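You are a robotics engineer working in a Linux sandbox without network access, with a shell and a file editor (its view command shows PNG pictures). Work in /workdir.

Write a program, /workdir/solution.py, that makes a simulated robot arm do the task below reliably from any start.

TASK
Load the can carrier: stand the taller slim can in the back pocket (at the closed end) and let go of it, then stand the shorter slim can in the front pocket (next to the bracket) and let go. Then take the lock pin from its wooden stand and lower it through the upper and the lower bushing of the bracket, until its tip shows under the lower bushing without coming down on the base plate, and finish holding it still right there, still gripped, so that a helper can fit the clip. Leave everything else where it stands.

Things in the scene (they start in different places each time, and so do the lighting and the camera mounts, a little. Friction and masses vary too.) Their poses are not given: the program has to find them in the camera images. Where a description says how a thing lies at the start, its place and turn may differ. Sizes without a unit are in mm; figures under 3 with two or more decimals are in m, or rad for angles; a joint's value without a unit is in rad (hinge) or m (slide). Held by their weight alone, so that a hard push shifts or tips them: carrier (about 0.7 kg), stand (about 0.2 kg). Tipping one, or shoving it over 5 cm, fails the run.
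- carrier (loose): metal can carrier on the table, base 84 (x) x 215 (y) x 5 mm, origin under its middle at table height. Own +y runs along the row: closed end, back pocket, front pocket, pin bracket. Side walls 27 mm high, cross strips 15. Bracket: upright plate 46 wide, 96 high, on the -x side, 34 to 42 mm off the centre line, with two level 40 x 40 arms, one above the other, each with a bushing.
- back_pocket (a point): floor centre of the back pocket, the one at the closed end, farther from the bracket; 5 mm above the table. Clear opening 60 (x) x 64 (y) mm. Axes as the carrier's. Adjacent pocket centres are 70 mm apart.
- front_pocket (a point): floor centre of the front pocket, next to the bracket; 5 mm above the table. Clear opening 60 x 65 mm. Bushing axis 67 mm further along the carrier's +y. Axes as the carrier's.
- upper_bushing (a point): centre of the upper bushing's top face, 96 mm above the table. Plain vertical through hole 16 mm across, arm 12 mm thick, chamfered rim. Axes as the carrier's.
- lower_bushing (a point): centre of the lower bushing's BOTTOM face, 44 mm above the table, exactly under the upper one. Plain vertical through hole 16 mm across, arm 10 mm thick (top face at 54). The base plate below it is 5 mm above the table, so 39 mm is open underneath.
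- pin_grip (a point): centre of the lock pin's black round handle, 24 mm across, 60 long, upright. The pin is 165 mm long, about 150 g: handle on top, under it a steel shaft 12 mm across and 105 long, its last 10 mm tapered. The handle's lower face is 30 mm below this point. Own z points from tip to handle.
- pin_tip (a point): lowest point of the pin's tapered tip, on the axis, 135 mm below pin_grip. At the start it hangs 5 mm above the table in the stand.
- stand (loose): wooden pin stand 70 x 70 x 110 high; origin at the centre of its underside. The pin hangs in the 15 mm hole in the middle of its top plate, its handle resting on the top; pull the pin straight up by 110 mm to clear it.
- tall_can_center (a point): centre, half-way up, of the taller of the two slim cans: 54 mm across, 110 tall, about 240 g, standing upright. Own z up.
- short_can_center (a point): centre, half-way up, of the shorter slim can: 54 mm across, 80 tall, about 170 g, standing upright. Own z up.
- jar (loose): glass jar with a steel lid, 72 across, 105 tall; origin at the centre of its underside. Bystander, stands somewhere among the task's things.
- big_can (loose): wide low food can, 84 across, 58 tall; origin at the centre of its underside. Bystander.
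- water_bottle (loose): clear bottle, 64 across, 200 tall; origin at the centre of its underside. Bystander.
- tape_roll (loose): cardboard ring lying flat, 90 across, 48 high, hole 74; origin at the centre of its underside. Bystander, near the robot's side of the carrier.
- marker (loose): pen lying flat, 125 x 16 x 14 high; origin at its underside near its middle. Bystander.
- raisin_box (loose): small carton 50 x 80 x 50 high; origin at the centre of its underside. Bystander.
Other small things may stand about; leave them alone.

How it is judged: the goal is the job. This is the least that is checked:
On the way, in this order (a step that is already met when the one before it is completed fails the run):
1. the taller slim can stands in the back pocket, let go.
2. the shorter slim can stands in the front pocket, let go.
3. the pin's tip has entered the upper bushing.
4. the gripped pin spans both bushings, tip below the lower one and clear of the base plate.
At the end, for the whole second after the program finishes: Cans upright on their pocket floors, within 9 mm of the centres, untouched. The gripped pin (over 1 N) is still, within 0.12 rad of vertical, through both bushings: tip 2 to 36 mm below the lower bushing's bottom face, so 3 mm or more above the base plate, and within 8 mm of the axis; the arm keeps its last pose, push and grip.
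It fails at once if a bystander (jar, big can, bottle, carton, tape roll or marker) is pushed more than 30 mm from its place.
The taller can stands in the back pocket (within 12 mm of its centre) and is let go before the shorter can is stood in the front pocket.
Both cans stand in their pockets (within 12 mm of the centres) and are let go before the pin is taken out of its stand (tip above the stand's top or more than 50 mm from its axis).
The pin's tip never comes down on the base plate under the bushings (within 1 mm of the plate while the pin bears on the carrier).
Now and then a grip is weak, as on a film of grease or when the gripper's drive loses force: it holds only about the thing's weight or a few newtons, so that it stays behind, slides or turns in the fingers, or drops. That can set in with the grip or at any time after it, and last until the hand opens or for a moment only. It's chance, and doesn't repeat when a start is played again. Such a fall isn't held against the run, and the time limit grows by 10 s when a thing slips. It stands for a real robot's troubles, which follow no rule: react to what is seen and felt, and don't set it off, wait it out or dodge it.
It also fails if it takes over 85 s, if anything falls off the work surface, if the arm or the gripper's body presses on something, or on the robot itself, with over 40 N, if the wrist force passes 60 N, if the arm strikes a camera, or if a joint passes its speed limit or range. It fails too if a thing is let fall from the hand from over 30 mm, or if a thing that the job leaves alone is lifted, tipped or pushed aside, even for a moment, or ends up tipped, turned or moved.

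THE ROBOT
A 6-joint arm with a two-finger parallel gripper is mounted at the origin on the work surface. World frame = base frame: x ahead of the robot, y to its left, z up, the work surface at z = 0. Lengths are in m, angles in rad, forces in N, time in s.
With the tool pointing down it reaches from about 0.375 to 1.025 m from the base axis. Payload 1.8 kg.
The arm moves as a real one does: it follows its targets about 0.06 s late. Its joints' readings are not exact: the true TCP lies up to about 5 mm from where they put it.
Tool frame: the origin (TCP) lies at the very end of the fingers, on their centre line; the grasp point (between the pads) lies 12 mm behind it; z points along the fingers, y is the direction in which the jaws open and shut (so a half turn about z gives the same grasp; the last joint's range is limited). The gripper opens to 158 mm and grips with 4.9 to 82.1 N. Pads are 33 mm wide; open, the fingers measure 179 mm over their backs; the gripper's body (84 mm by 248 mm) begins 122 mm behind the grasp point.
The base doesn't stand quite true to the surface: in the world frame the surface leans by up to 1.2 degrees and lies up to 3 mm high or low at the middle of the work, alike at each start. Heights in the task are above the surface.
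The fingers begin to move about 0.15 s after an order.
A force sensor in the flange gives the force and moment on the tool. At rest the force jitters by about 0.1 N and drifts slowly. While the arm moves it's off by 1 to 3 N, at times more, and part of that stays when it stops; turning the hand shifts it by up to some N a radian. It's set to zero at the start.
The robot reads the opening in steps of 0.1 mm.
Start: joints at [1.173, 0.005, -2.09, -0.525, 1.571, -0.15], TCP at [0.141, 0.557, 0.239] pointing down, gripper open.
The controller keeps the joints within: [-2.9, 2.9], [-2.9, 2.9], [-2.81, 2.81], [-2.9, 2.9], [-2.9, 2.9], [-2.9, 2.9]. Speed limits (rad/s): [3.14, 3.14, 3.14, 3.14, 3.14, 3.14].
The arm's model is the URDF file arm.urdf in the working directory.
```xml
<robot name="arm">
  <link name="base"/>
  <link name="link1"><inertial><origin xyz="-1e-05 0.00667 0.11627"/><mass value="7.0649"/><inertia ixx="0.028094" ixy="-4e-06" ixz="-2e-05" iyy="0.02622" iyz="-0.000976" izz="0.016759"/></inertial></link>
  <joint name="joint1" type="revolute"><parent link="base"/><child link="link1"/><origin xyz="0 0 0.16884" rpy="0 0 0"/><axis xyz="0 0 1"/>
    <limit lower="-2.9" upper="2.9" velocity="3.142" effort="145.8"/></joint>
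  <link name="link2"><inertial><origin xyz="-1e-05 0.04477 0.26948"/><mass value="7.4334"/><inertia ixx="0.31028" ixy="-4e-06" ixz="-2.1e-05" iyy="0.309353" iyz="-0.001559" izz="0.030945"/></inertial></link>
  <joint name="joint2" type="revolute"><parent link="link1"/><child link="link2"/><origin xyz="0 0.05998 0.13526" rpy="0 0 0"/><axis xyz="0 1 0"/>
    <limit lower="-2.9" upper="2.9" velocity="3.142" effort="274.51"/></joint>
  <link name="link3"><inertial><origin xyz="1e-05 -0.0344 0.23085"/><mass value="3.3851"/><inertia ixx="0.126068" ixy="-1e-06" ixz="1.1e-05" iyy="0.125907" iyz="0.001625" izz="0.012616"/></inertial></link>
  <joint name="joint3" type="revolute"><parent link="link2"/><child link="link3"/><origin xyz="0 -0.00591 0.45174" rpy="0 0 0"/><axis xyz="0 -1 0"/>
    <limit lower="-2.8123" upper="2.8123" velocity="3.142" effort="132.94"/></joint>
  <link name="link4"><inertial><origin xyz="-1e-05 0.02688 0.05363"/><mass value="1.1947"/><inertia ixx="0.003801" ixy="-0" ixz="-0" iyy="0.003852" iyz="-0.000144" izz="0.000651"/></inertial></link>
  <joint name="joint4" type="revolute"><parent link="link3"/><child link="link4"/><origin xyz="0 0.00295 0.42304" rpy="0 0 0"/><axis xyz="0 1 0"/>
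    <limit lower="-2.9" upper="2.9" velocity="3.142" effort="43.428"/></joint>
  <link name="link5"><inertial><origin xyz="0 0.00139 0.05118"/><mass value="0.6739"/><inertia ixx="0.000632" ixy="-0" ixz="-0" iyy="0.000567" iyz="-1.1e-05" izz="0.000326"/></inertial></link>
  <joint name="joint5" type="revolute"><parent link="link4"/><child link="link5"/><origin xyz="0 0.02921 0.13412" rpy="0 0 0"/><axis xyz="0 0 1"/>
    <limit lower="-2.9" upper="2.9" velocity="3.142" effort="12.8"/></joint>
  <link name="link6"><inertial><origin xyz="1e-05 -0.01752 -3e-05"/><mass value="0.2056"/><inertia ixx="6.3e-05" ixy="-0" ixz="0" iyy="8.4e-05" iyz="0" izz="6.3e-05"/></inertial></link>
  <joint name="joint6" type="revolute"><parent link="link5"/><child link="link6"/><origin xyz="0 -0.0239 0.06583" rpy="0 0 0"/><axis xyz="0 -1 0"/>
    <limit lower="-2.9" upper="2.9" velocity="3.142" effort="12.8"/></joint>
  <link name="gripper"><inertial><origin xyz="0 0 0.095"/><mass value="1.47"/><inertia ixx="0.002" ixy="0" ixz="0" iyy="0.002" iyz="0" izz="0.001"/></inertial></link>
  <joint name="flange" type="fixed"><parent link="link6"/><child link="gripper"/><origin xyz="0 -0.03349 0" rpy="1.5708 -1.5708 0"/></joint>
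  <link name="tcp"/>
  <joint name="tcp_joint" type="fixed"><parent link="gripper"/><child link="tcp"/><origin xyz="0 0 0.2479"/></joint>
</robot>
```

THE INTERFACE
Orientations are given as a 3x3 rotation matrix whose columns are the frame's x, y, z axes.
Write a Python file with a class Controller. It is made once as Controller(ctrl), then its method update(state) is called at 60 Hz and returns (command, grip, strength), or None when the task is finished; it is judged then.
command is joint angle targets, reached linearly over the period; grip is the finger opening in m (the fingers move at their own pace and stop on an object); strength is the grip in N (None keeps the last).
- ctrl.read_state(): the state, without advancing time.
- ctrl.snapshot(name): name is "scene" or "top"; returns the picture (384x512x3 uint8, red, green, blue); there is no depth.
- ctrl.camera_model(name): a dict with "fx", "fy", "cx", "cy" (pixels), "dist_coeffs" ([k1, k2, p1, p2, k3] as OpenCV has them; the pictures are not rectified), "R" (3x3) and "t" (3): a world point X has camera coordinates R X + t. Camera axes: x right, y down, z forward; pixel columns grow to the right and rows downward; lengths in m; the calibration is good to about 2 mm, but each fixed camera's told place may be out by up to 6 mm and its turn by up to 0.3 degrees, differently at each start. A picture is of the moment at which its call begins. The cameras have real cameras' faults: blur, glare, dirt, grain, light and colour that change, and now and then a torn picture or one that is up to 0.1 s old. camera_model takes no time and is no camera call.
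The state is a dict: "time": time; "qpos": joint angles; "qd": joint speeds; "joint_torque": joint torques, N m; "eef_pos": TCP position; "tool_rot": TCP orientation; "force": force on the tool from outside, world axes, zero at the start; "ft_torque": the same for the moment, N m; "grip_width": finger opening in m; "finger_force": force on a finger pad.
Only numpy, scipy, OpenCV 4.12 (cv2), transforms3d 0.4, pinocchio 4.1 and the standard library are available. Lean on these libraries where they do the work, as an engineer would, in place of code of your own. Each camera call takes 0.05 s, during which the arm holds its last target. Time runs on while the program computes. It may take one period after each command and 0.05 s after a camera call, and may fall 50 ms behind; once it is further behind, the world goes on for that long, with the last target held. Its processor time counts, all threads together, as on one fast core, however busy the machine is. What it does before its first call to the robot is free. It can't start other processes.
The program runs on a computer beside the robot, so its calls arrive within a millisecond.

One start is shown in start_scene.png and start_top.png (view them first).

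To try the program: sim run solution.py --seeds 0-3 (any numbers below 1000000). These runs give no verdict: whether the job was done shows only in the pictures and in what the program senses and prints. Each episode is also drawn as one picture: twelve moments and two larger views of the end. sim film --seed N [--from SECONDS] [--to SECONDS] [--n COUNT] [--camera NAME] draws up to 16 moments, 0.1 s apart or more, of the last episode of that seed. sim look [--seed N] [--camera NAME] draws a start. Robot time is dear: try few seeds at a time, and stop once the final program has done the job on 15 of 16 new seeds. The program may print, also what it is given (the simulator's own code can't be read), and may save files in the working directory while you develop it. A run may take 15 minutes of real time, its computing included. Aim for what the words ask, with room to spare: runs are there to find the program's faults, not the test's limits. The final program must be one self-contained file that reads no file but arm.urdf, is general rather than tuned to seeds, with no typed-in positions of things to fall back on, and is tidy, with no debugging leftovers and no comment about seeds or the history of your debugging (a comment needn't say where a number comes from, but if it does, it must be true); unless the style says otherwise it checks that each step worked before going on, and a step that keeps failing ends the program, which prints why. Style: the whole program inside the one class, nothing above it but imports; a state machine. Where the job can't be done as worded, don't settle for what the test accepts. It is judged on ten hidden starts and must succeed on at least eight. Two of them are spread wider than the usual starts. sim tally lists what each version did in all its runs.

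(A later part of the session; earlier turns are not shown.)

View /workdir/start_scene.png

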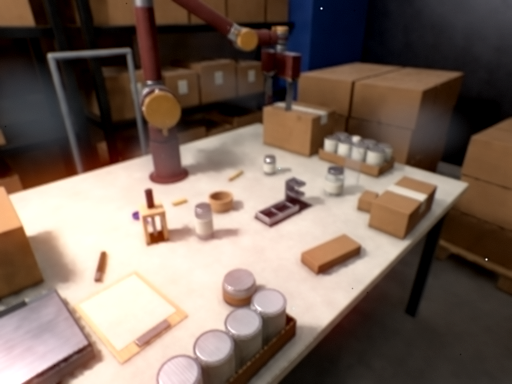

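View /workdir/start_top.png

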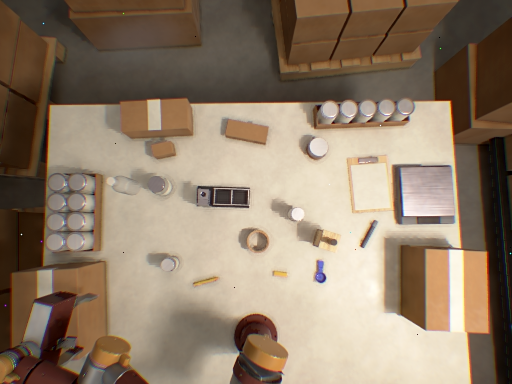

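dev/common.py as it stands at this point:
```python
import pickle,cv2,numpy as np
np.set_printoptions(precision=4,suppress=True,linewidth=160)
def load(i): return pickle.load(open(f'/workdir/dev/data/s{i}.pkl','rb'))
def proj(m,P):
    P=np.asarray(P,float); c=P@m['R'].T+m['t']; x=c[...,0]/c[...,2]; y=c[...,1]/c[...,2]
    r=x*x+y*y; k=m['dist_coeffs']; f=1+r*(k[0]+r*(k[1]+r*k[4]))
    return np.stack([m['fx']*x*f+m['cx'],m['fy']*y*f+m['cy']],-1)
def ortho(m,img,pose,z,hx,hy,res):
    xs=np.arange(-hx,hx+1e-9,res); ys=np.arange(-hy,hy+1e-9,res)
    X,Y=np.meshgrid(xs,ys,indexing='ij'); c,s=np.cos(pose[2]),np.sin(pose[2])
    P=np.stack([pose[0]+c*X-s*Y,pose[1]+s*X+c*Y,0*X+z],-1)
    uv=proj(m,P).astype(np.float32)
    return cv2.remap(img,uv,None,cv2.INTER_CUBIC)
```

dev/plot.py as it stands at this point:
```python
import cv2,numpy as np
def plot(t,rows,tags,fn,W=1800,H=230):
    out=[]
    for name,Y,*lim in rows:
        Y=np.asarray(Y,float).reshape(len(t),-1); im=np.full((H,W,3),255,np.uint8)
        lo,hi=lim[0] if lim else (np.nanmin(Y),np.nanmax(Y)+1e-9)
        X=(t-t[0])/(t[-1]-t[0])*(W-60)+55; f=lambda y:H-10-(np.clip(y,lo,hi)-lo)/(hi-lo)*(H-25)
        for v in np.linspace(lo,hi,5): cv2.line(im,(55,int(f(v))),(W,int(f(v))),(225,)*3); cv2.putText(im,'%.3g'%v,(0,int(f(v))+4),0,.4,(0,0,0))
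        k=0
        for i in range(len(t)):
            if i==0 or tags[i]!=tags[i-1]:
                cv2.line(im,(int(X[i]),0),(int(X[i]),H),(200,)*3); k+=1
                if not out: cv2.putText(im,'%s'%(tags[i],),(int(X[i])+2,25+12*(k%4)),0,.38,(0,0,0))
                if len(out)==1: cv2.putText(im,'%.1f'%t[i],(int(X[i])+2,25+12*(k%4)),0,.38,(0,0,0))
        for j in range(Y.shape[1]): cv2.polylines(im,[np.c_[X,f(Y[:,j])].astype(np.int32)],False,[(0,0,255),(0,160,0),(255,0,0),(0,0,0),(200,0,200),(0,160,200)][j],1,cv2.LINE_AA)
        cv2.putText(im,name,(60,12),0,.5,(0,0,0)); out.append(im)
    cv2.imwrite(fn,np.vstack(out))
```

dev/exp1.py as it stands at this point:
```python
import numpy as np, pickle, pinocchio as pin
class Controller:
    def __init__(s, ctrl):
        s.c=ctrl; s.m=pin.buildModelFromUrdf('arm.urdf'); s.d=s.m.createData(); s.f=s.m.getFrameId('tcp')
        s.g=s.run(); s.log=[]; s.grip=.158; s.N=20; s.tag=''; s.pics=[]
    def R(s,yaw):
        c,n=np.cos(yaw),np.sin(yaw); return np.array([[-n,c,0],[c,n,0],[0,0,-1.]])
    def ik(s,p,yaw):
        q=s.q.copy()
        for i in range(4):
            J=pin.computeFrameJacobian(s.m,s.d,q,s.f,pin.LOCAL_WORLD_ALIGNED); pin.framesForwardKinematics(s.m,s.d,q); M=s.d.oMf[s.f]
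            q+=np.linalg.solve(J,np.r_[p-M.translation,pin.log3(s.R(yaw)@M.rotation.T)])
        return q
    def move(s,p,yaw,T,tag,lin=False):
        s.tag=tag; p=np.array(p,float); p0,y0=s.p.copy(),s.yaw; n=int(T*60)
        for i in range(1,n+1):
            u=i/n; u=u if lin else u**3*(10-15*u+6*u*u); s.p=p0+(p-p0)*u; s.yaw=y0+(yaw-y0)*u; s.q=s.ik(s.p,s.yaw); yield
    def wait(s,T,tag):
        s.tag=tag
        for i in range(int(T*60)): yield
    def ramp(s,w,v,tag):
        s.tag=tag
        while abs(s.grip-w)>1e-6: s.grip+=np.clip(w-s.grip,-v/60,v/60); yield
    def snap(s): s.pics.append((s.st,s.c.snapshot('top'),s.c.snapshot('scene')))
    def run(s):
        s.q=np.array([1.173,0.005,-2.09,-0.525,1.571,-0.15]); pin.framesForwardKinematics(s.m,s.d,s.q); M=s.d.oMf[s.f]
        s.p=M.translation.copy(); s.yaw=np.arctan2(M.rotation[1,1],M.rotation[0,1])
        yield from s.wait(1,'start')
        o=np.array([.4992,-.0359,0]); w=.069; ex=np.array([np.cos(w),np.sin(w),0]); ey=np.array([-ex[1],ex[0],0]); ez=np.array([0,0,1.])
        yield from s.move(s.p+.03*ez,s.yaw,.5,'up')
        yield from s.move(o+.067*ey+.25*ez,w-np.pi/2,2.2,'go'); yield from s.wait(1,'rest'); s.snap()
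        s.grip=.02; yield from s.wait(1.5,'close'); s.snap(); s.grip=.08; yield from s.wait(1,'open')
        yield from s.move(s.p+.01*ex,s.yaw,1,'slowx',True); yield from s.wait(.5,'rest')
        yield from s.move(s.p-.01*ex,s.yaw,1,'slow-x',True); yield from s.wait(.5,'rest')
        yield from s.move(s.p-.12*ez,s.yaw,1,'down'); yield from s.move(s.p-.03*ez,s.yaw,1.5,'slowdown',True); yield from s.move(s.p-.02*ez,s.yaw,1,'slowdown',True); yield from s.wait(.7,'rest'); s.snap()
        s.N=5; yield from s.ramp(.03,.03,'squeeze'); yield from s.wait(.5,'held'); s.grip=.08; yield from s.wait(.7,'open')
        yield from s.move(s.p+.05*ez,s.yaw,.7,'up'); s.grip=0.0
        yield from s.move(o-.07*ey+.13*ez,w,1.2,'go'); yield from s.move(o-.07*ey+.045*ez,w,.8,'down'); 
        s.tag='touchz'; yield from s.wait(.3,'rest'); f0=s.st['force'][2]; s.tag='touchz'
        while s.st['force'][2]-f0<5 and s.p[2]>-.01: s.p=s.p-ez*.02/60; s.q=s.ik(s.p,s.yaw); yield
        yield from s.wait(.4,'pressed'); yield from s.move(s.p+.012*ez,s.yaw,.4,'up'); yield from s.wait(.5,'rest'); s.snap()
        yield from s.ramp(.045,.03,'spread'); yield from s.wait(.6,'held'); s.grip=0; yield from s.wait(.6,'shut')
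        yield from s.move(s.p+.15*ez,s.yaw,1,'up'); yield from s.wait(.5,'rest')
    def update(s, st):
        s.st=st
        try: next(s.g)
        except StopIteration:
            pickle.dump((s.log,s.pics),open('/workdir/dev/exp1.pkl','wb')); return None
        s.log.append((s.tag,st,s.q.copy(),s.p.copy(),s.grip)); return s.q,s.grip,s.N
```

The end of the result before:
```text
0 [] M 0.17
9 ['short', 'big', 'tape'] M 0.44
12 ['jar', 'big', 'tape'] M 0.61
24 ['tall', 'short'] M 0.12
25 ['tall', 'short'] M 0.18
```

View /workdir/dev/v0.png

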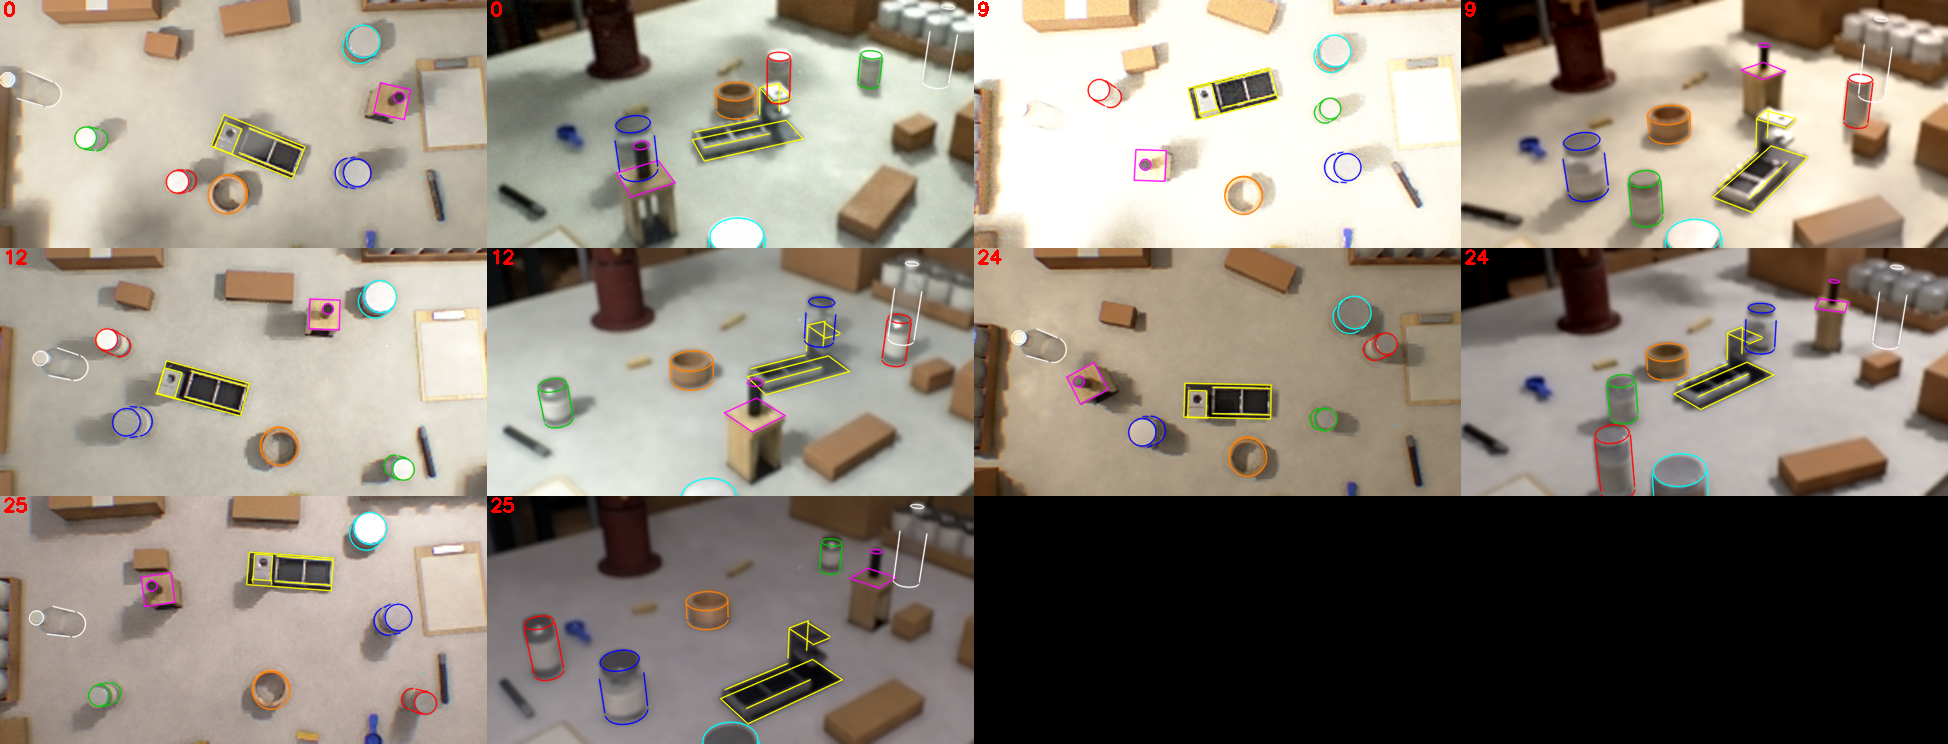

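```bash
cd /workdir; python - <<'E'
import pickle,numpy as np
L,P=pickle.load(open('dev/exp1.pkl','rb'))
for tag in ('squeeze','spread'):
    k=[i for i,l in enumerate(L) if l[0]==tag and l[1]['finger_force']>0][0]
    for l in L[k-2:k+6]+[L[k+60]]: print(tag,round(l[1]['grip_width'],5),round(l[4],4),round(l[1]['finger_force'],3),l[1]['ft_torque'].round(3))
E
cat > solution.py <<'E'
import itertools

import cv2
import numpy as np
import pinocchio as pin
from scipy.spatial.transform import Rotation


class Controller:
    """Loads two cans into the carrier and holds the lock pin through its bushings.

    The cameras find the things to about a centimetre and the fingers feel out the rest.
    All positions are in the table frame, whose z = 0 plane is the work surface. A hand pose
    is (x, y, z, yaw): the TCP pointing straight down, its jaws moving along the heading yaw.

    Each state of the machine is a generator that yields once per control period and returns
    the name of the next state.
    """

    class Failure(Exception):
        """The job cannot go on."""

    class Dropped(Exception):
        """The fingers have lost what they held."""

    DT = 1 / 60
    # The work surface in the base frame, z = z0 + sx * x + sy * y, measured by touching it.
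    SURFACE = (0.0037, -0.0055, -0.0183)

    # Round upright things: body radius, body height, lid radius, full height.
    ROUND = {
        "tall": (0.0265, 0.110, 0.025, 0.110),
        "short": (0.0265, 0.080, 0.025, 0.080),
        "jar": (0.036, 0.080, 0.031, 0.105),
        "big_can": (0.042, 0.058, 0.040, 0.058),
        "tape": (0.045, 0.048, 0.045, 0.048),
        "bottle": (0.032, 0.140, 0.015, 0.200),
    }
    CAN_WIDTH = 0.054
    CAN_GRIP_Z = {"tall": 0.050, "short": 0.045}

    # Carrier, in its own frame.
    POCKET_Y = {"tall": -0.070, "short": 0.0}
    POCKET_HALF = (0.030, 0.0325)
    FLOOR_Z, WALL_Z = 0.005, 0.027
    BUSHING_Y, BUSHING_Z = 0.067, 0.096

    # Pin and stand.
    HANDLE_WIDTH, SHAFT_LENGTH = 0.024, 0.105
    STAND_Z, HANDLE_TOP_Z = 0.110, 0.170
    PIN_GRIP_Z = 0.128
    TIP_GOAL_Z = 0.027

    # Gripper.
    FINGER_THICKNESS, PAD_HALF_WIDTH = 0.0105, 0.0165
    BODY_HALF, BODY_Z = (0.124, 0.042), 0.134
    LIGHT_GRIP, FIRM_GRIP = 5.0, 20.0

    # Speed and acceleration of the hand.
    FREE, LOADED, GENTLE = (0.7, 2.5), (0.45, 1.2), (0.15, 0.5)
    JOINT_SPEED = 2.3

    def __init__(self, ctrl):
        cv2.setNumThreads(1)
        self.ctrl = ctrl
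        self.model = pin.buildModelFromUrdf("arm.urdf")
        self.data = self.model.createData()
        self.tcp = self.model.getFrameId("tcp")
        z0, sx, sy = self.SURFACE
        self.table_rot = Rotation.from_rotvec([sy, -sx, 0]).as_matrix()
        self.table_origin = np.array([0, 0, z0])

        self.q = None
        self.goal = None
        self.opening, self.strength = 0.0, self.LIGHT_GRIP
        self.held_width = None
        self.history = []
        self.cans_left = ["tall", "short"]
        self.visits = {}
        self.enter("survey")

    # ------------------------------------------------------------------ state machine

    def update(self, state):
        self.sense(state)
        while self.state != "done":
            try:
                next(self.steps)
                return self.q, self.opening, self.strength
            except StopIteration as end:
                self.enter(end.value)
            except self.Dropped:
                self.held_width = None
                self.enter("recover")
            except self.Failure as reason:
                print(f"Stopped in state '{self.state}': {reason}")
                self.enter("done")
        return None

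    def enter(self, state):
        self.state = state
        if state != "done":
            self.steps = getattr(self, state)()

    def count_try(self, step, limit):
        self.visits[step] = self.visits.get(step, 0) + 1
        if self.visits[step] > limit:
            raise self.Failure(f"{step} failed {limit} times")

    def survey(self):
        """Find everything while the arm is still out of the way."""
        self.count_try("finding the things", 3)
        yield
        views = self.look(6)
        self.carrier = self.find_carrier(views["top"])
        self.align_scene(views["scene"], [(self.carrier, self.carrier_outline())])
        stand = self.find_stand(views)
        self.align_scene(views["scene"], [(self.carrier, self.carrier_outline()),
                                          (stand, self.stand_outline()),
                                          (self.facing(views["scene"], stand[None])[0], self.handle_outline())])
        self.things = {"stand": stand[:2]}
        found, scores = self.find_round(views, list(self.ROUND))
        if min(scores["tall"], scores["short"]) < 0.7:
            return "survey"
        self.things.update(found)
        self.cartons = self.find_cardboard(views["top"])
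        self.views = views
        yield
        return "gauge_carrier"

    def gauge_carrier(self):
        """Feel two walls of the front pocket, which ties the cameras to the arm."""
        self.count_try("feeling the carrier", 2)
        seen = self.carrier[:2].copy()
        axes = self.heading(self.carrier[2]), self.heading(self.carrier[2] + np.pi / 2)
        self.opening = 0.004
        yield from self.travel(seen, self.carrier[2], 0.21, self.WALL_Z + 0.006)
        if (yield from self.creep((0, 0, -1), self.goal[2] - self.FLOOR_Z - 0.005, 0.03, self.touching)):
            raise self.Failure("the fingers met something on their way into the front pocket")
        error, pushed = np.zeros(2), np.zeros(2)
        reach = (self.width / 2 + self.FINGER_THICKNESS, self.PAD_HALF_WIDTH)
        for axis, half, finger in zip(axes, self.POCKET_HALF, reach):
            gap = half - finger
            contact = yield from self.feel_wall(axis, gap + 0.02)
            if contact is None:
                raise self.Failure("no pocket wall where the cameras saw one")
            first, last = contact
            error += axis * ((first - seen) @ axis - gap)
            pushed += axis * ((last - first) @ axis)
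            yield from self.move(xy=seen + error + pushed)
        self.log("camera error", error, "pushed", pushed)
        self.carrier[:2] += error + pushed
        self.things = {name: xy + error for name, xy in self.things.items()}
        self.cartons += error
        self.camera_error = error
        return "fetch_can"

    def fetch_can(self):
        """Feel the can from one direction, then grip it from another, so it sits centred."""
        can = self.cans_left[0]
        self.count_try(f"picking up the {can} can", 4)
        xy, top, grip_z = self.things[can], self.ROUND[can][3], self.CAN_GRIP_Z[can]
        feel_yaw, grip_yaw = self.plan_grip(can, top - 0.018, grip_z)
        yield from self.travel(xy, feel_yaw, None, top + 0.006, opening=self.CAN_WIDTH + 0.022, then_yaw=grip_yaw)
        if (yield from self.creep((0, 0, -1), 0.024, 0.035, self.touching)):
            raise self.Failure(f"the fingers landed on something beside the {can} can")
        xy = yield from self.feel_round(self.CAN_WIDTH)
        if xy is None:
            raise self.Failure(f"no {can} can between the fingers")
        self.log("can error", can, xy - self.things[can])
        yield from self.move(xy=xy, yaw=self.goal[3] + grip_yaw - feel_yaw)
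        yield from self.move(z=grip_z, pace=self.GENTLE)
        if not (yield from self.grasp(self.CAN_WIDTH)):
            raise self.Failure(f"what the fingers closed on is not the {can} can")
        self.things[can] = self.pos[:2].copy()
        self.hang = self.pos[2]
        return "place_can"

    def place_can(self):
        """Carry the can over its pocket, lower it until the floor takes it, and let go."""
        can = self.cans_left[0]
        pocket = self.on_carrier(0, self.POCKET_Y[can])
        carry_z = self.hang + self.clear_height(self.pos[:2], pocket, can) + 0.035
        yield from self.travel(pocket, self.carrier[2], carry_z, self.hang + self.WALL_Z + 0.012, pace=self.LOADED)
        yield from self.settle()
        floor = self.hang + self.FLOOR_Z
        met = yield from self.creep((0, 0, -1), self.goal[2] - floor + 0.006, 0.025, self.bearing(4))
        self.log("can down", met, self.pos[2] - floor, self.pos[:2] - pocket)
        if not met or abs(self.pos[2] - floor) > 0.004:
            raise self.Failure(f"the {can} can did not reach the pocket floor")
        yield from self.release(self.CAN_WIDTH + 0.012)
        self.things[can] = self.pos[:2].copy()
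        self.cans_left.pop(0)
        yield from self.move(z=0.135)
        return "fetch_can" if self.cans_left else "fetch_pin"

    def fetch_pin(self):
        """Feel the handle from one direction, grip it from the other and draw the pin out."""
        self.count_try("picking up the pin", 4)
        xy = self.things["stand"]
        sight = self.facing(self.views["scene"], self.on_carrier(0, self.BUSHING_Y)[None])[0, 2]
        yield from self.travel(xy, sight + np.pi / 2, None, self.HANDLE_TOP_Z + 0.006,
                               opening=self.HANDLE_WIDTH + 0.024, then_yaw=sight + np.pi)
        if (yield from self.creep((0, 0, -1), 0.014, 0.035, self.touching)):
            raise self.Failure("the fingers landed on the pin's handle")
        yield from self.move(z=self.PIN_GRIP_Z, pace=self.GENTLE)
        xy = yield from self.feel_round(self.HANDLE_WIDTH)
        if xy is None:
            raise self.Failure("no handle between the fingers")
        self.log("pin error", xy - self.things["stand"])
        yield from self.move(xy=xy, yaw=self.goal[3] + np.pi / 2)
        if not (yield from self.grasp(self.HANDLE_WIDTH)):
            raise self.Failure("what the fingers closed on is not the pin's handle")
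        self.things["stand"] = self.pos[:2].copy()
        self.hang = self.pos[2] - (self.STAND_Z - self.SHAFT_LENGTH)
        yield from self.move(z=self.hang + self.STAND_Z + 0.01, pace=self.GENTLE)
        return "insert_pin"

    def insert_pin(self):
        """Lower the pin through both bushings."""
        bushing = self.on_carrier(0, self.BUSHING_Y)
        carry_z = self.hang + self.clear_height(self.pos[:2], bushing, None) + 0.035
        yield from self.travel(bushing, self.goal[3], carry_z, self.hang + self.BUSHING_Z + 0.01, pace=self.LOADED)
        yield from self.settle()
        self.log("hover", self.pos[:2] - bushing)
        if (yield from self.creep((0, 0, -1), self.goal[2] - self.hang - self.TIP_GOAL_Z, 0.025, self.bearing(6))):
            raise self.Failure("the pin is blocked")
        yield from self.wait(0.5)
        return "done"

    def recover(self):
        raise self.Failure("dropped")
        yield

    def log(self, *a):
        pass

    # ------------------------------------------------------------------ feeling and gripping

    def sense(self, state):
        self.pos = self.table_rot.T @ (state["eef_pos"] - self.table_origin)
        self.width, self.pad_force = state["grip_width"], state["finger_force"]
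        self.time = state["time"]
        wrench = np.r_[state["force"] @ self.table_rot, state["ft_torque"] @ self.table_rot]
        self.history = self.history[-59:] + [wrench]
        if self.q is None:
            self.q = np.array(state["qpos"])
            jaw = self.table_rot.T @ state["tool_rot"][:, 1]
            self.goal = np.r_[self.pos, np.arctan2(jaw[1], jaw[0])]
            self.opening = self.width

    def wrench(self, periods):
        return np.mean(self.history[-periods:], axis=0)

    def touching(self):
        """Whether an empty hand touches something."""
        return self.pad_force > 0.02

    def bearing(self, newtons):
        """A test for the hand being pushed up harder than it is now."""
        rest = self.wrench(8)[2]
        return lambda: self.wrench(1)[2] - rest > newtons

    def feel_wall(self, direction, distance):
        """Move until a finger touches; return the TCP at first contact and at its farthest."""
        if not (yield from self.creep((*direction, 0), distance, 0.015, self.touching)):
            return None
        first = last = self.pos[:2].copy()
        for _ in range(12):
            self.command(self.goal - np.r_[direction, 0, 0] * 0.0003)
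            yield from self.tick()
            if self.touching() and (self.pos[:2] - last) @ direction > 0:
                last = self.pos[:2].copy()
        return first, last

    def close_to_touch(self, width):
        """Close slowly until a finger touches a thing this wide; return False if none does."""
        yield from self.settle()
        self.strength = self.LIGHT_GRIP
        while not self.touching():
            if self.width < width - 0.004:
                return False
            self.opening = max(self.opening - 0.022 * self.DT, 0)
            yield from self.tick()
        return True

    def touched_side(self, rest):
        """Unit vector towards the finger that touches, from the moment it puts on the wrist."""
        jaw = self.heading(self.goal[3])
        mx, my = (self.wrench(6) - rest)[3:5]
        return jaw * np.sign(jaw @ (-my, mx))

    def feel_round(self, width):
        """Touch a round thing with one finger and open again; return its centre, or None."""
        opening = self.opening
        touched = yield from self.close_to_touch(width)
        self.opening = opening
        if not touched:
            return None
        first, rest = self.width, self.wrench(15)
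        yield from self.wait(0.13)
        centre = self.pos[:2] + self.touched_side(rest) * max((first + self.width) / 2 - width, 0) / 2
        self.log("feel", first, self.width, self.wrench(6) - rest)
        yield from self.wait(0.15)
        return centre

    def grasp(self, width):
        """Close on a thing, giving way to it; return whether it has the expected width."""
        if not (yield from self.close_to_touch(width)):
            return False
        first, rest = self.width, self.wrench(15)
        yield from self.wait(0.1)
        self.log("grasp", first, self.touched_side(rest) * (first - width) / 2)
        yield from self.move(xy=self.pos[:2] + self.touched_side(rest) * max(self.width - width - 0.001, 0) / 2)
        self.opening = 0.0
        yield from self.wait(0.25)
        self.strength = self.FIRM_GRIP
        yield from self.wait(0.3)
        self.log("held", self.width, self.pad_force)
        if abs(self.width - width) > 0.003 or not self.touching():
            return False
        self.held_width = self.width
        return True

    def release(self, opening):
        self.held_width = None
        self.opening = opening
        yield from self.wait(0.4)

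    # ------------------------------------------------------------------ motion

    @staticmethod
    def heading(angle):
        return np.array([np.cos(angle), np.sin(angle)])

    def on_carrier(self, x, y):
        return self.place(self.carrier[None], np.array([[x, y, 0]]))[0, 0, :2].astype(float)

    def solve(self, pose, q):
        """Joint angles for a hand pose, by Newton's method from q."""
        c, s = self.heading(pose[3])
        rot = self.table_rot @ np.array([[-s, c, 0], [c, s, 0], [0, 0, -1]])
        target = self.table_rot @ pose[:3] + self.table_origin
        for _ in range(20):
            jacobian = pin.computeFrameJacobian(self.model, self.data, q, self.tcp, pin.LOCAL_WORLD_ALIGNED)
            now = pin.updateFramePlacement(self.model, self.data, self.tcp)
            error = np.r_[target - now.translation, pin.log3(rot @ now.rotation.T)]
            if np.abs(error).max() < 1e-6 and np.all(np.abs(q) < self.model.upperPositionLimit - 0.02):
                return q
            q = q + np.linalg.solve(jacobian, error)
        raise self.Failure(f"the hand cannot reach {pose.round(3)}")

    def command(self, pose):
        self.q = self.solve(pose, self.q)
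        self.goal = pose

    def tick(self):
        yield
        if self.held_width is not None and self.width < self.held_width - 0.006:
            raise self.Dropped

    def wait(self, seconds):
        for _ in range(round(seconds / self.DT)):
            yield from self.tick()

    def settle(self):
        """Wait until the arm has caught up with its target."""
        for _ in range(36):
            if np.linalg.norm(self.pos[:2] - self.goal[:2]) < 0.0006:
                return
            yield from self.tick()

    @staticmethod
    def between(a, b, u):
        """Poses part of the way from a to b, going round the base rather than across it."""
        radius = np.hypot(*a[:2]) * (1 - u) + np.hypot(*b[:2]) * u
        angle = np.arctan2(a[1], a[0]) * (1 - u) + np.arctan2(b[1], b[0]) * u
        return np.r_[radius * np.cos(angle), radius * np.sin(angle), a[2:] * (1 - u) + b[2:] * u]

    def move(self, xy=None, z=None, yaw=None, pace=FREE):
        """Minimum-jerk move; what is not given stays as it is."""
        start, end = self.goal, self.goal.copy()
        for part, value in ((slice(2), xy), (2, z), (3, yaw)):
            if value is not None:
                end[part] = value
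        joints = [self.q]
        for u in np.linspace(0.125, 1, 8):
            joints.append(self.solve(self.between(start, end, u), joints[-1]))
        turn = 8 * np.abs(np.diff(joints, axis=0)).max()
        distance = np.linalg.norm(end[:3] - start[:3])
        seconds = max(1.875 * distance / pace[0], np.sqrt(5.8 * distance / pace[1]),
                      1.875 * turn / self.JOINT_SPEED, np.sqrt(5.8 * turn / 15), 0.1)
        for u in np.linspace(0, 1, round(seconds / self.DT) + 1)[1:]:
            self.command(self.between(start, end, u ** 3 * (10 - 15 * u + 6 * u * u)))
            yield from self.tick()

    def creep(self, direction, distance, speed, stop):
        """Move slowly in a line; return True, halting at once, if stop() comes true."""
        start, step = self.goal, np.r_[direction, 0]
        for gone in np.arange(0, distance + 0.1 * speed, speed * self.DT):
            self.command(start + step * min(gone, distance))
            yield from self.tick()
            if stop():
                self.command(self.goal + step * ((self.pos - self.goal[:3]) @ step[:3]))
                return True
        return False

    def travel(self, xy, yaw, cruise_z, z, pace=FREE, opening=None, then_yaw=None):
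        """Go up, across and down. The jaw heading may be met a half turn round."""
        if cruise_z is None:
            cruise_z = max(self.clear_height(self.pos[:2], xy, None) + 0.025, z)
        turn = 0 if then_yaw is None else then_yaw - yaw
        neutral = np.arctan2(xy[1], xy[0]) - np.pi / 2
        options = [y for y in yaw + np.pi * np.arange(-4, 5) if max(abs(y - neutral), abs(y + turn - neutral)) < 2.6]
        yaw = min(options, key=lambda y: abs(y - self.goal[3]))
        if cruise_z > self.goal[2]:
            yield from self.move(z=cruise_z, pace=pace)
        if opening is not None:
            self.opening = opening
        yield from self.move(xy=xy, yaw=yaw, z=cruise_z, pace=pace)
        yield from self.move(z=z, pace=pace)

    # ------------------------------------------------------------------ keeping clear

    def obstacles(self, ignore):
        """Rows of x, y, radius, height: upright cylinders round all known things but one."""
        rows = [(*self.on_carrier(-0.011, self.BUSHING_Y), 0.038, self.BUSHING_Z)]
        for name, xy in self.things.items():
            if name == "stand":
                rows += [(*xy, 0.048, self.STAND_Z), (*xy, 0.012, self.HANDLE_TOP_Z)]
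            elif name != ignore:
                radius, shoulder, lid, top = self.ROUND[name]
                rows += [(*xy, radius, min(shoulder + 0.03, top)), (*xy, lid, top)]
        return np.array(rows)

    def clear_height(self, a, b, ignore):
        """Height of the tallest thing near the hand's way from a to b."""
        rows = self.obstacles(ignore)
        if self.state == "insert_pin":
            rows = rows[rows[:, 3] != self.HANDLE_TOP_Z]
        way = np.array([self.between(a, b, u) for u in np.linspace(0, 1, 40)])
        gap = np.linalg.norm(way[:, None] - rows[:, :2], axis=2).min(axis=0) - rows[:, 2]
        return rows[gap < 0.065, 3].max(initial=0.06)

    def plan_grip(self, can, feel_z, grip_z):
        """Two jaw headings, as square to each other as the can's neighbours allow."""
        rows = np.r_[self.obstacles(can), np.c_[self.cartons, np.tile((0.0, 0.05), (len(self.cartons), 1))]]
        yaws = np.radians(np.arange(0, 180, 5))
        dx, dy = (rows[:, :2] - self.things[can]).T
        c, s = np.cos(yaws)[:, None], np.sin(yaws)[:, None]
        along, across = np.abs(dx * c + dy * s), np.abs(dy * c - dx * s)
        fingers = (self.CAN_WIDTH / 2 + 0.011 + self.FINGER_THICKNESS, self.PAD_HALF_WIDTH)

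        def room(z):
            gaps = [np.where(rows[:, 3] > bottom - 0.008,
                             np.hypot(np.maximum(along - half[0], 0), np.maximum(across - half[1], 0)) - rows[:, 2], 1)
                    for half, bottom in ((fingers, z), (self.BODY_HALF, z + self.BODY_Z))]
            return np.min(gaps, axis=(0, 2))

        high, low = room(feel_z), room(grip_z)

        def merit(choice):
            i, turn = choice
            sweep = (i + np.sign(turn) * np.arange(abs(turn) + 1)) % len(yaws)
            least = min(high[sweep].min(), low[sweep[-1]])
            return min(least, 0.010) + 0.1 * min(least, 0.025) + 0.005 * np.sin(np.radians(5 * abs(turn)))

        i, turn = max(itertools.product(range(len(yaws)), range(-18, 19, 2)), key=merit)
        self.log("plan", can, i * 5, turn * 5, merit((i, turn)))
        return yaws[i], yaws[i] + np.radians(5 * turn)

    # ------------------------------------------------------------------ pictures

    def look(self, frames, names=("top", "scene")):
        return {name: self.make_view(self.ctrl.camera_model(name), [self.ctrl.snapshot(name) for _ in range(frames)])
                for name in names}

    def make_view(self, camera, frames):
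        """A camera in the table frame with the layers worked out from its merged pictures."""
        frames = np.array(frames, np.float32)
        frames *= (frames.mean() / frames.mean(axis=(1, 2, 3)))[:, None, None, None]
        frames.sort(axis=0)
        rgb = frames[1:-1].mean(axis=0)
        noise = float(np.median((frames[-1] - frames[0])[::4, ::4])) / 2.3 / len(frames) ** 0.5
        around = np.array([[1, 1, 1], [1, 0, 1], [1, 1, 1]], np.uint8)
        stuck = ((rgb > cv2.dilate(rgb, around) + 35) | (rgb < cv2.erode(rgb, around) - 35)).any(axis=2)
        rgb[stuck] = cv2.medianBlur(rgb, 3)[stuck]
        grey, log = rgb.mean(axis=2), np.log(rgb + 20)

        # Edge direction as a doubled angle, scaled so that faint and strong edges count alike.
        soft = cv2.GaussianBlur(log, (0, 0), 0.6)
        gx, gy = cv2.Scharr(soft, -1, 1, 0) / 32, cv2.Scharr(soft, -1, 0, 1) / 32
        energy = (gx * gx + gy * gy).sum(axis=2)
        scale = (energy + cv2.GaussianBlur(energy, (0, 0), 1.5)) / 2 + 3 * (0.006 ** 2 + (noise / 4 / (grey + 20)) ** 2)
        edge = np.dstack([(gx * gx - gy * gy).sum(axis=2) / scale, 2 * (gx * gy).sum(axis=2) / scale])

        rot, t = camera["R"] @ self.table_rot, camera["R"] @ self.table_origin + camera["t"]
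        return dict(camera, R=rot, t=t, eye=-rot.T @ t, shift=np.zeros(2), edge=edge,
                    grey=cv2.GaussianBlur(grey, (0, 0), 0.5), light=log.mean(axis=2),
                    warmth=log[..., 0] - log[..., 2], range=np.full(grey.shape, np.inf, np.float32))

    @staticmethod
    def project(view, points):
        """Pixels of points; cv2.projectPoints is too slow for whole search grids."""
        x, y, z = (points.reshape(-1, 3).astype(np.float32) @ view["R"].T.astype(np.float32)
                   + view["t"].astype(np.float32)).T
        x, y = x / z, y / z
        k1, k2, p1, p2, k3 = map(float, view["dist_coeffs"])
        r2 = x * x + y * y
        radial = 1 + r2 * (k1 + r2 * (k2 + r2 * k3))
        u = (x * radial + 2 * p1 * x * y + p2 * (r2 + 2 * x * x)) * float(view["fx"])
        v = (y * radial + 2 * p2 * x * y + p1 * (r2 + 2 * y * y)) * float(view["fy"])
        centre = (view["shift"] + (view["cx"], view["cy"])).astype(np.float32)
        return (np.stack([u, v], axis=-1) + centre).reshape(*points.shape[:-1], 2)

    def sample(self, view, layer, points):
        return cv2.remap(view[layer], self.project(view, points), None, cv2.INTER_LINEAR,
                         borderMode=cv2.BORDER_REPLICATE)

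    @staticmethod
    def place(poses, points):
        """A thing's own points at each of its poses (x, y, yaw)."""
        x, y, yaw = poses.astype(np.float32).T[:, :, None]
        px, py, pz = points.astype(np.float32).T
        c, s = np.cos(yaw), np.sin(yaw)
        return np.stack(np.broadcast_arrays(x + c * px - s * py, y + s * px + c * py, pz), axis=-1)

    @staticmethod
    def facing(view, places):
        """Poses at these places whose own x axis points towards the camera."""
        dx, dy = (view["eye"][:2] - places[:, :2]).T
        return np.c_[places[:, :2], np.arctan2(dy, dx)]

    @staticmethod
    def line(a, b, pieces):
        """A curve holds the ends and the middle of each of its pieces."""
        return np.linspace(a, b, 2 * pieces + 1)

    @staticmethod
    def arc(radius, z, start, end, pieces):
        angles = np.linspace(start, end, 2 * pieces + 1)
        return np.c_[radius * np.cos(angles), radius * np.sin(angles), np.full(len(angles), z)]

    @staticmethod
    def grid(centre, *axes):
        """Points round a centre; each axis is given as (half range, step)."""
        ticks = [np.arange(-round(half / step), round(half / step) + 1) * step for half, step in axes]
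        return np.stack(np.meshgrid(*ticks, indexing="ij"), axis=-1).reshape(-1, len(axes)) + centre

    def work_area(self, step):
        places = self.grid((0.55, 0), (0.27, step), (0.59, step))
        return places[np.hypot(*places.T) > 0.3]

    @staticmethod
    def peaks(places, scores, count, apart):
        scores, best = scores.copy(), []
        for _ in range(count):
            best.append(places[scores.argmax()])
            scores[np.linalg.norm(places - best[-1], axis=1) < apart] = -np.inf
        return best

    def climb(self, score, start, steps, rounds=2):
        """The best point near start, and its score, on ever finer grids."""
        best, steps = np.array(start, float), np.array(steps)
        for _ in range(rounds):
            points = self.grid(best, *zip(3 * steps, steps))
            scores = score(points)
            best, steps = points[scores.argmax()], steps / 2.5
        return best, scores.max()

    def edge_score(self, view, poses, outline):
        """How well picture edges run along an outline of (curve, weight) pairs at each pose."""
        middle = np.concatenate([curve[1::2] for curve, _ in outline])
        chord = np.concatenate([curve[2::2] - curve[:-2:2] for curve, _ in outline])
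        weights = np.concatenate([np.full(len(curve) // 2, weight / (len(curve) // 2)) for curve, weight in outline])
        pixels = self.project(view, self.place(poses, middle))
        tx, ty = np.moveaxis(self.project(view, self.place(poses, middle + 0.3 * chord)) - pixels, -1, 0)
        edge = cv2.remap(view["edge"], pixels, None, cv2.INTER_LINEAR)
        match = (edge[..., 0] * (ty * ty - tx * tx) - edge[..., 1] * 2 * tx * ty) / (tx * tx + ty * ty + 1e-6)
        distance = np.linalg.norm(poses[:, :2] - view["eye"][:2], axis=1)[:, None]
        hidden = cv2.remap(view["range"], pixels, None, cv2.INTER_NEAREST, borderMode=cv2.BORDER_REPLICATE) < distance - 0.03
        return np.where(hidden, 0.4, match) @ weights / weights.sum()

    def mark_hidden(self, view, cylinders):
        """Note in the view how far away the nearest of these cylinders is at each pixel."""
        view["range"][:] = np.inf
        distances = np.linalg.norm(cylinders[:, :2] - view["eye"][:2], axis=1)
        for i in np.argsort(-distances):
            x, y, radius, height = cylinders[i]
            rims = np.r_[self.arc(radius, 0, 0, 6, 6), self.arc(radius, height, 0, 6, 6)] + (x, y, 0)
            hull = cv2.convexHull(self.project(view, rims).round().astype(np.int32))
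            cv2.fillConvexPoly(view["range"], hull, float(distances[i]))

    def align_scene(self, scene, known):
        """Shift the scene picture so that it agrees with (pose, outline) pairs seen from the top."""
        def score(shifts):
            return np.array([sum(self.edge_score(dict(scene, shift=shift), pose[None], outline)[0]
                                 for pose, outline in known) for shift in shifts])
        scene["shift"] = self.climb(score, (0, 0), (1.6, 1.6))[0]

    # ------------------------------------------------------------------ finding the things

    def carrier_outline(self):
        lines = [((-42, 44, 96), (-42, 90, 96), 3), ((20, 47, 90), (20, 87, 90), 3)]
        for s in (-1, 1):
            lines += [((s * 42, -107, 3), (s * 42, 107, 3), 10), ((-42, s * 107.5, 3), (42, s * 107.5, 3), 5),
                      ((s * 32, -104, 27), (s * 32, 36, 27), 4), ((-42, 67 + s * 23, 30), (-42, 67 + s * 23, 96), 4),
                      ((-42, 67 + s * 21, 93), (20, 67 + s * 21, 93), 3)]
        return [(self.line(a, b, pieces) / 1000, pieces) for a, b, pieces in lines]

    def carrier_pattern(self):
        """Points of the carrier seen from above, with weights: light ones +, dark ones -."""
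        def lengthwise(x, y0, y1, z):
            return self.line((x, y0, z), (x, y1, z), 10)

        def crosswise(y, z):
            return self.line((-25, y, z), (25, y, z), 4)

        parts = [(crosswise(110.5, 5), 1), (crosswise(104.5, 5), -1), (crosswise(-111, 5), 1), (crosswise(-97, 15), -1),
                 (crosswise(-35, 15), 2), (crosswise(-41, 15), -1), (crosswise(-29, 15), -1),
                 (self.arc(5, 96, 0, 5.6, 4) + (0, 67, 0), -1.5), (self.arc(13, 96, 0, 5.6, 4) + (0, 67, 0), 1.5)]
        for s in (-1, 1):
            parts += [(lengthwise(s * 45, -100, 100, 5), 2), (lengthwise(s * 39.5, -100, 100, 5), -2),
                      (lengthwise(s * 32, -98, 28, 27), 3), (lengthwise(s * 26, -98, 28, 27), -2),
                      (lengthwise(s * 38, -98, 28, 27), -1)]
        return (np.concatenate([points for points, _ in parts]) / 1000,
                np.concatenate([np.full(len(points), weight / len(points)) for points, weight in parts]))

    def find_carrier(self, top):
        """Match a drawing of the carrier at every turn to a plan of the table, then refine."""
        def detail(image):
            return cv2.GaussianBlur(image, (0, 0), 0.8) - 0.85 * cv2.GaussianBlur(image, (0, 0), 5)

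        cells = self.grid((0.58, 0, 0.015), (0.36, 0.003), (0.5, 0.003), (0, 1)).reshape(241, -1, 3)
        plan = detail(self.sample(top, "grey", cells))
        x, y = np.mgrid[-121:122, -121:122]
        drawing = np.ones(x.shape, np.float32)
        drawing[(abs(x) <= 42) & (abs(y) <= 107)] = 0.2
        drawing[(abs(x) <= 34) & (y >= -106) & (y <= 37)] = 0.8
        drawing[(abs(x) < 30) & ((abs(y) <= 32) | (abs(y + 70) <= 32))] = 0.25
        drawing[(x >= -38) & (x <= 28) & (abs(y - 69) <= 23)] = 0.7
        guesses = []
        for degrees in range(-180, 180, 4):
            turned = cv2.warpAffine(drawing, cv2.getRotationMatrix2D((121, 121), degrees, 1), x.shape, borderValue=1)
            template = detail(cv2.resize(turned, (81, 81), interpolation=cv2.INTER_AREA))
            _, match, _, (column, row) = cv2.minMaxLoc(cv2.matchTemplate(plan, template, cv2.TM_CCOEFF))
            guesses.append((match, *cells[row + 40, column + 40, :2], np.radians(degrees)))
        points, weights = self.carrier_pattern()
        fits = [self.climb(lambda poses: self.sample(top, "grey", self.place(poses, points)) @ weights,
                           guess[1:], (0.0018, 0.0018, 0.018), 3) for guess in sorted(guesses)[-8:]]
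        return max(fits, key=lambda fit: fit[1])[0]

    def stand_outline(self):
        corners = self.arc(0.035 * 2 ** 0.5, self.STAND_Z, np.pi / 4, 9 * np.pi / 4, 2)
        return [(self.line(a, b, 6), 1) for a, b in itertools.pairwise(corners)]

    def handle_outline(self):
        sides = [(self.line((0, y, 0.115), (0, y, 0.168), 4), 1) for y in (-0.012, 0.012)]
        return sides + [(self.arc(0.012, self.HANDLE_TOP_Z, 1.8, 4.5, 3), 0.7)]

    def contrast(self, view, layer, places, inner, outer):
        """How much lower a layer is at the inner points than at the outer ones."""
        poses = self.facing(view, places)
        return (self.sample(view, layer, self.place(poses, outer)).mean(axis=1)
                - self.sample(view, layer, self.place(poses, inner)).mean(axis=1))

    def find_stand(self, views):
        """Look for a dark handle on warm-coloured wood in both pictures."""
        top, scene, line, arc = views["top"], views["scene"], self.line, self.arc
        axis, post = line((0, 0, 0.125), (0, 0, 0.165), 2), line((0, 0, 0.02), (0, 0, 0.1), 2)
        side = np.array([0, 1, 0])
        places = self.work_area(0.006)
        cues = [self.contrast(top, "light", places, np.r_[axis, arc(0.006, 0.17, 0, 5, 2)],
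                              np.r_[arc(0.028, 0.11, -1.9, 1.9, 3), arc(0.02, 0.17, 1.5, 4.8, 2)]),
                self.contrast(scene, "light", places, axis, np.r_[axis + 0.024 * side, axis - 0.024 * side]),
                2 * self.contrast(top, "warmth", places, arc(0.075, 0.06, 0, 5.8, 6), arc(0.027, 0.11, -2, 2, 4)),
                2 * self.contrast(scene, "warmth", places, np.r_[post + 0.075 * side, post - 0.075 * side],
                                  np.r_[arc(0.026, 0.108, -1.8, 1.8, 3), line((0, -0.025, 0.06), (0, 0.025, 0.06), 2)])]
        rough = places[np.sqrt(np.clip(cues, 0, 0.9)).sum(axis=0).argmax()]

        def rim(r):
            return np.r_[arc(r, 0.17, 1.3, 5, 5), axis[::2] + r * side, axis[::2] - r * side, arc(r, 0.112, -1.3, 1.3, 3)]

        def score(poses):
            dark = self.contrast(top, "grey", poses, rim(0.009), rim(0.015))
            return dark / np.abs(dark).max() + 0.7 * self.edge_score(top, poses, self.stand_outline())

        poses = self.grid((*rough, 0), (0.009, 0.003), (0.009, 0.003), (np.pi / 4, np.pi / 32))
        return self.climb(score, poses[score(poses).argmax()], (0.001, 0.001, 0.03))[0]

    def round_score(self, views, camera, kind, places):
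        radius, shoulder, lid, top = self.ROUND[kind]
        far, near, foot, side = (1.5, 1.5, 0.6, 0.1) if camera == "top" else (1.6, 0.5, 0.6, 0.9)
        if kind == "bottle":
            far, near, foot, side = 0.5, 0.5, 1, 1
        quarter = np.pi / 2
        outline = [(self.arc(lid, top, quarter, 3 * quarter, 8), far), (self.arc(lid, top, -quarter, quarter, 8), near),
                   (self.arc(radius, 0.002, -1.4, 1.4, 6), foot)]
        outline += [(self.line((0, y, 0.005), (0, y, shoulder - 0.005), 4), side) for y in (-radius, radius)]
        return self.edge_score(views[camera], self.facing(views[camera], places), outline)

    def find_round(self, views, kinds):
        """Places and scores of round things: the best set in which no two overlap."""
        known = self.obstacles(None)
        places = self.work_area(0.005)
        local = (places - self.carrier[:2]) @ Rotation.from_euler("z", self.carrier[2]).as_matrix()[:2, :2]
        free = (np.abs(local) > (0.06, 0.125)).any(axis=1)
        free &= (np.linalg.norm(places[:, None] - known[:, :2], axis=2) > known[:, 2] + 0.007).all(axis=1)
        places = places[free]
        known[:, 2] *= 0.85
        self.mark_hidden(views["scene"], known)

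        def both(kind, where, scene_weight):
            return (self.round_score(views, "top", kind, where)
                    + scene_weight * self.round_score(views, "scene", kind, where))

        def best_nearby(kind, xy):
            nearby = self.grid(xy, (0.0045, 0.0015), (0.0045, 0.0015))
            return self.round_score(views, "top", kind, xy[None])[0] + self.round_score(views, "scene", kind, nearby).max()

        spots = [np.array([self.climb(lambda where: both(kind, where, 0.25), peak, (0.002, 0.002))[0]
                           for peak in self.peaks(places, both(kind, places, 1), 8, 0.025)]) for kind in kinds]
        choice = np.indices([8] * len(kinds), sparse=True)
        clashes = sum(np.linalg.norm(spots[i][choice[i]] - spots[j][choice[j]], axis=-1)
                      < self.ROUND[kinds[i]][0] + self.ROUND[kinds[j]][0] - 0.003
                      for i, j in itertools.combinations(range(len(kinds)), 2))
        # The second round knows which things hide one another from the scene camera.
        for _ in range(2):
            scores = [np.array([best_nearby(kind, xy) for xy in spot]) for kind, spot in zip(kinds, spots)]
            total = sum(score[index] for score, index in zip(scores, choice)) - 9 * clashes
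            picks = np.unravel_index(total.argmax(), total.shape)
            found = {kind: spot[i] for kind, spot, i in zip(kinds, spots, picks)}
            solid = [(*xy, self.ROUND[kind][0] + 0.002, self.ROUND[kind][3]) for kind, xy in found.items() if kind != "bottle"]
            self.mark_hidden(views["scene"], np.r_[known, solid])
        self.log("margin", total.max() - np.delete(total, picks[0], 0).max())
        return found, {kind: score[i] for kind, score, i in zip(kinds, scores, picks)}

    def find_cardboard(self, top):
        """Places covered by something brown, such as the small carton."""
        places = self.work_area(0.008)
        warmth = self.sample(top, "warmth", np.c_[places, np.full(len(places), 0.05)][None])[0]
        return places[warmth > np.median(warmth) + 0.3]
E
cat > dev/wrap.py <<'E'

import pickle, hashlib
_Base = Controller
class Controller(_Base):
    def __init__(s, ctrl):
        s.rec=[]; s.pics=[]; s.msgs=[]
        class Spy:
            def __getattr__(_,k): return getattr(ctrl,k)
            def snapshot(_,n):
                im=ctrl.snapshot(n); s.pics.append((s.time,n,im)); return im
        s.time=0; super().__init__(Spy())
        s.cams={n:ctrl.camera_model(n) for n in ('top','scene')}
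        s.key=hashlib.md5(np.asarray(s.cams['top']['t']).tobytes()).hexdigest()[:6]; print('HASH',s.key)
    def log(s,*a):
        f=lambda x: x if isinstance(x,(str,bool,int,type(None))) else str(np.round(np.asarray(x,float),4).tolist())
        print('%.1f'%s.time,*map(f,a))
    def enter(s,st):
        s.log('->',st); super().enter(st)
    def dump(s):
        pickle.dump(dict(rec=s.rec,pics=s.pics,cams=s.cams,things=getattr(s,'things',0),carrier=getattr(s,'carrier',0),err=getattr(s,'camera_error',0),shift=s.views['scene']['shift'] if hasattr(s,'views') else 0),open(f'/workdir/dev/runs/{s.key}.pkl','wb'))
    def update(s,st):
        r=super().update(st)
        s.rec.append(dict(t=st['time'],state=s.state,pos=s.pos,goal=s.goal,w=s.width,op=s.opening,ff=s.pad_force,N=s.strength,wr=s.history[-1],q=st['qpos'],qc=s.q,held=s.held_width))
        if r is None: s.dump()
        return r
E
cat > dev/go.sh <<'E'
cd /workdir; mkdir -p dev/runs; cat solution.py dev/wrap.py $2 > dev/prog.py; sim run dev/prog.py --seeds $1 | tee dev/out.txt | grep -v HASH
python - <<'P'
import re,os
for s,h in re.findall(r'seed (\d+): [^\n]*\n(?:(?!seed).*\n)*?\s*HASH (\w+)',open('/workdir/dev/out.txt').read()):
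    if os.path.exists(f'/workdir/dev/runs/{h}.pkl'): os.rename(f'/workdir/dev/runs/{h}.pkl',f'/workdir/dev/runs/r{s}.pkl')
P
E
cat > dev/pr.py <<'E'
from common import *; from plot import plot; import sys
D=pickle.load(open(f'/workdir/dev/runs/r{sys.argv[1]}.pkl','rb')); a,b=map(float,sys.argv[2:4]); L=[r for r in D['rec'] if a<=r['t']<=b]
g=lambda k:np.array([l[k] for l in L]); t=g('t'); e=(g('pos')-g('goal')[:,:3])*1e3
plot(t,[('z',g('pos')[:,2]),('err',e,(-4,4)),('F',g('wr')[:,:3],(-8,8)),('M',g('wr')[:,3:],(-.8,.8)),('w',g('w')),('ff',g('ff'))],['%s %d'%(l['state'][:1]+l['state'][-3:],l['t']//2*2) for l in L],'/workdir/dev/a.png',W=1600,H=170)
E
bash dev/go.sh 3
```

```text
squeeze 0.05269 0.0465 0.0 [-0.113 -0.001 -0.014]
squeeze 0.05214 0.046 0.0 [-0.124  0.004 -0.007]
squeeze 0.0517 0.0455 0.001 [-0.117  0.002 -0.016]
squeeze 0.05115 0.045 0.001 [ 0.031  0.006 -0.016]
squeeze 0.05071 0.0445 0.287 [ 0.134  0.036 -0.011]
squeeze 0.05016 0.044 0.648 [ 0.237  0.081 -0.015]
squeeze 0.04972 0.0435 0.897 [ 0.335  0.071 -0.029]
squeeze 0.04917 0.043 0.92 [ 0.415  0.056 -0.024]
squeeze 0.04004 0.03 4.983 [ 0.203 -0.001 -0.014]
spread 0.02827 0.0345 0.0 [-0.093  0.016  0.001]
spread 0.02882 0.035 0.0 [-0.087  0.02   0.003]
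spread 0.02926 0.0355 0.08 [-0.07  -0.053  0.015]
spread 0.02981 0.036 0.183 [-0.066 -0.118  0.008]
spread 0.03025 0.0365 0.286 [-0.052 -0.168 -0.003]
spread 0.0308 0.037 0.394 [-0.061 -0.211  0.004]
spread 0.03135 0.0375 0.432 [-0.039 -0.211  0.002]
spread 0.03179 0.038 0.45 [-0.024 -0.176  0.005]
spread 0.03894 0 5.01 [ 0.022 -0.135 -0.099]
seed 3: ran (51.89 s, 1.27 s of it while the program computed)
  peaks (forces smoothed over 0.04 s; joint_speed as a share of its limit): {'wrist_N': 7.1, 'joint_speed': 0.73}
  printed:
    0.0 -> survey
    0.0 margin 0.2315
    1.9 -> gauge_carrier
    8.9 camera error [0.0029, 0.005] pushed [0.0003, 0.0001]
    8.9 -> fetch_can
    8.9 plan tall 55 -90 0.0175
    13.2 feel 0.0579 0.0549 [0.0591, 0.3109, -0.0585, 0.107, -0.0869, -0.0019]
    13.3 can error tall [0.0006, 0.0011]
    16.4 grasp 0.0571 [-0.0013, 0.0009]
    17.1 held 0.0534 19.9999
    17.1 -> place_can
    22.6 can down True -0.0004 [0.0003, -0.0]
    23.4 -> fetch_can
    23.4 plan short 0 -90 0.0175
    26.6 feel 0.0585 0.0557 [-0.243, 0.0568, 0.0634, -0.0014, 0.08, -0.0039]
    26.7 can error short [-0.0019, 0.0002]
    29.6 grasp 0.0582 [0.0, -0.0021]
    30.3 held 0.0536 20.0
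    30.3 -> place_can
    35.5 can down True -0.0003 [0.0003, -0.0003]
    36.4 -> fetch_pin
    40.2 feel 0.0251 0.0239 [-0.0007, 0.076, -0.345, 0.0446, -0.0246, 0.001]
    40.4 pin error [0.0002, 0.0002]
    42.9 grasp 0.0273 [-0.0012, 0.0011]
    43.6 held 0.0235 20.0
    45.0 -> insert_pin
    46.8 hover [-0.0002, 0.0003]
    50.6 -> done
seed 3 drawn, picture: /workdir/pics/film_52_3.png
1 run
```

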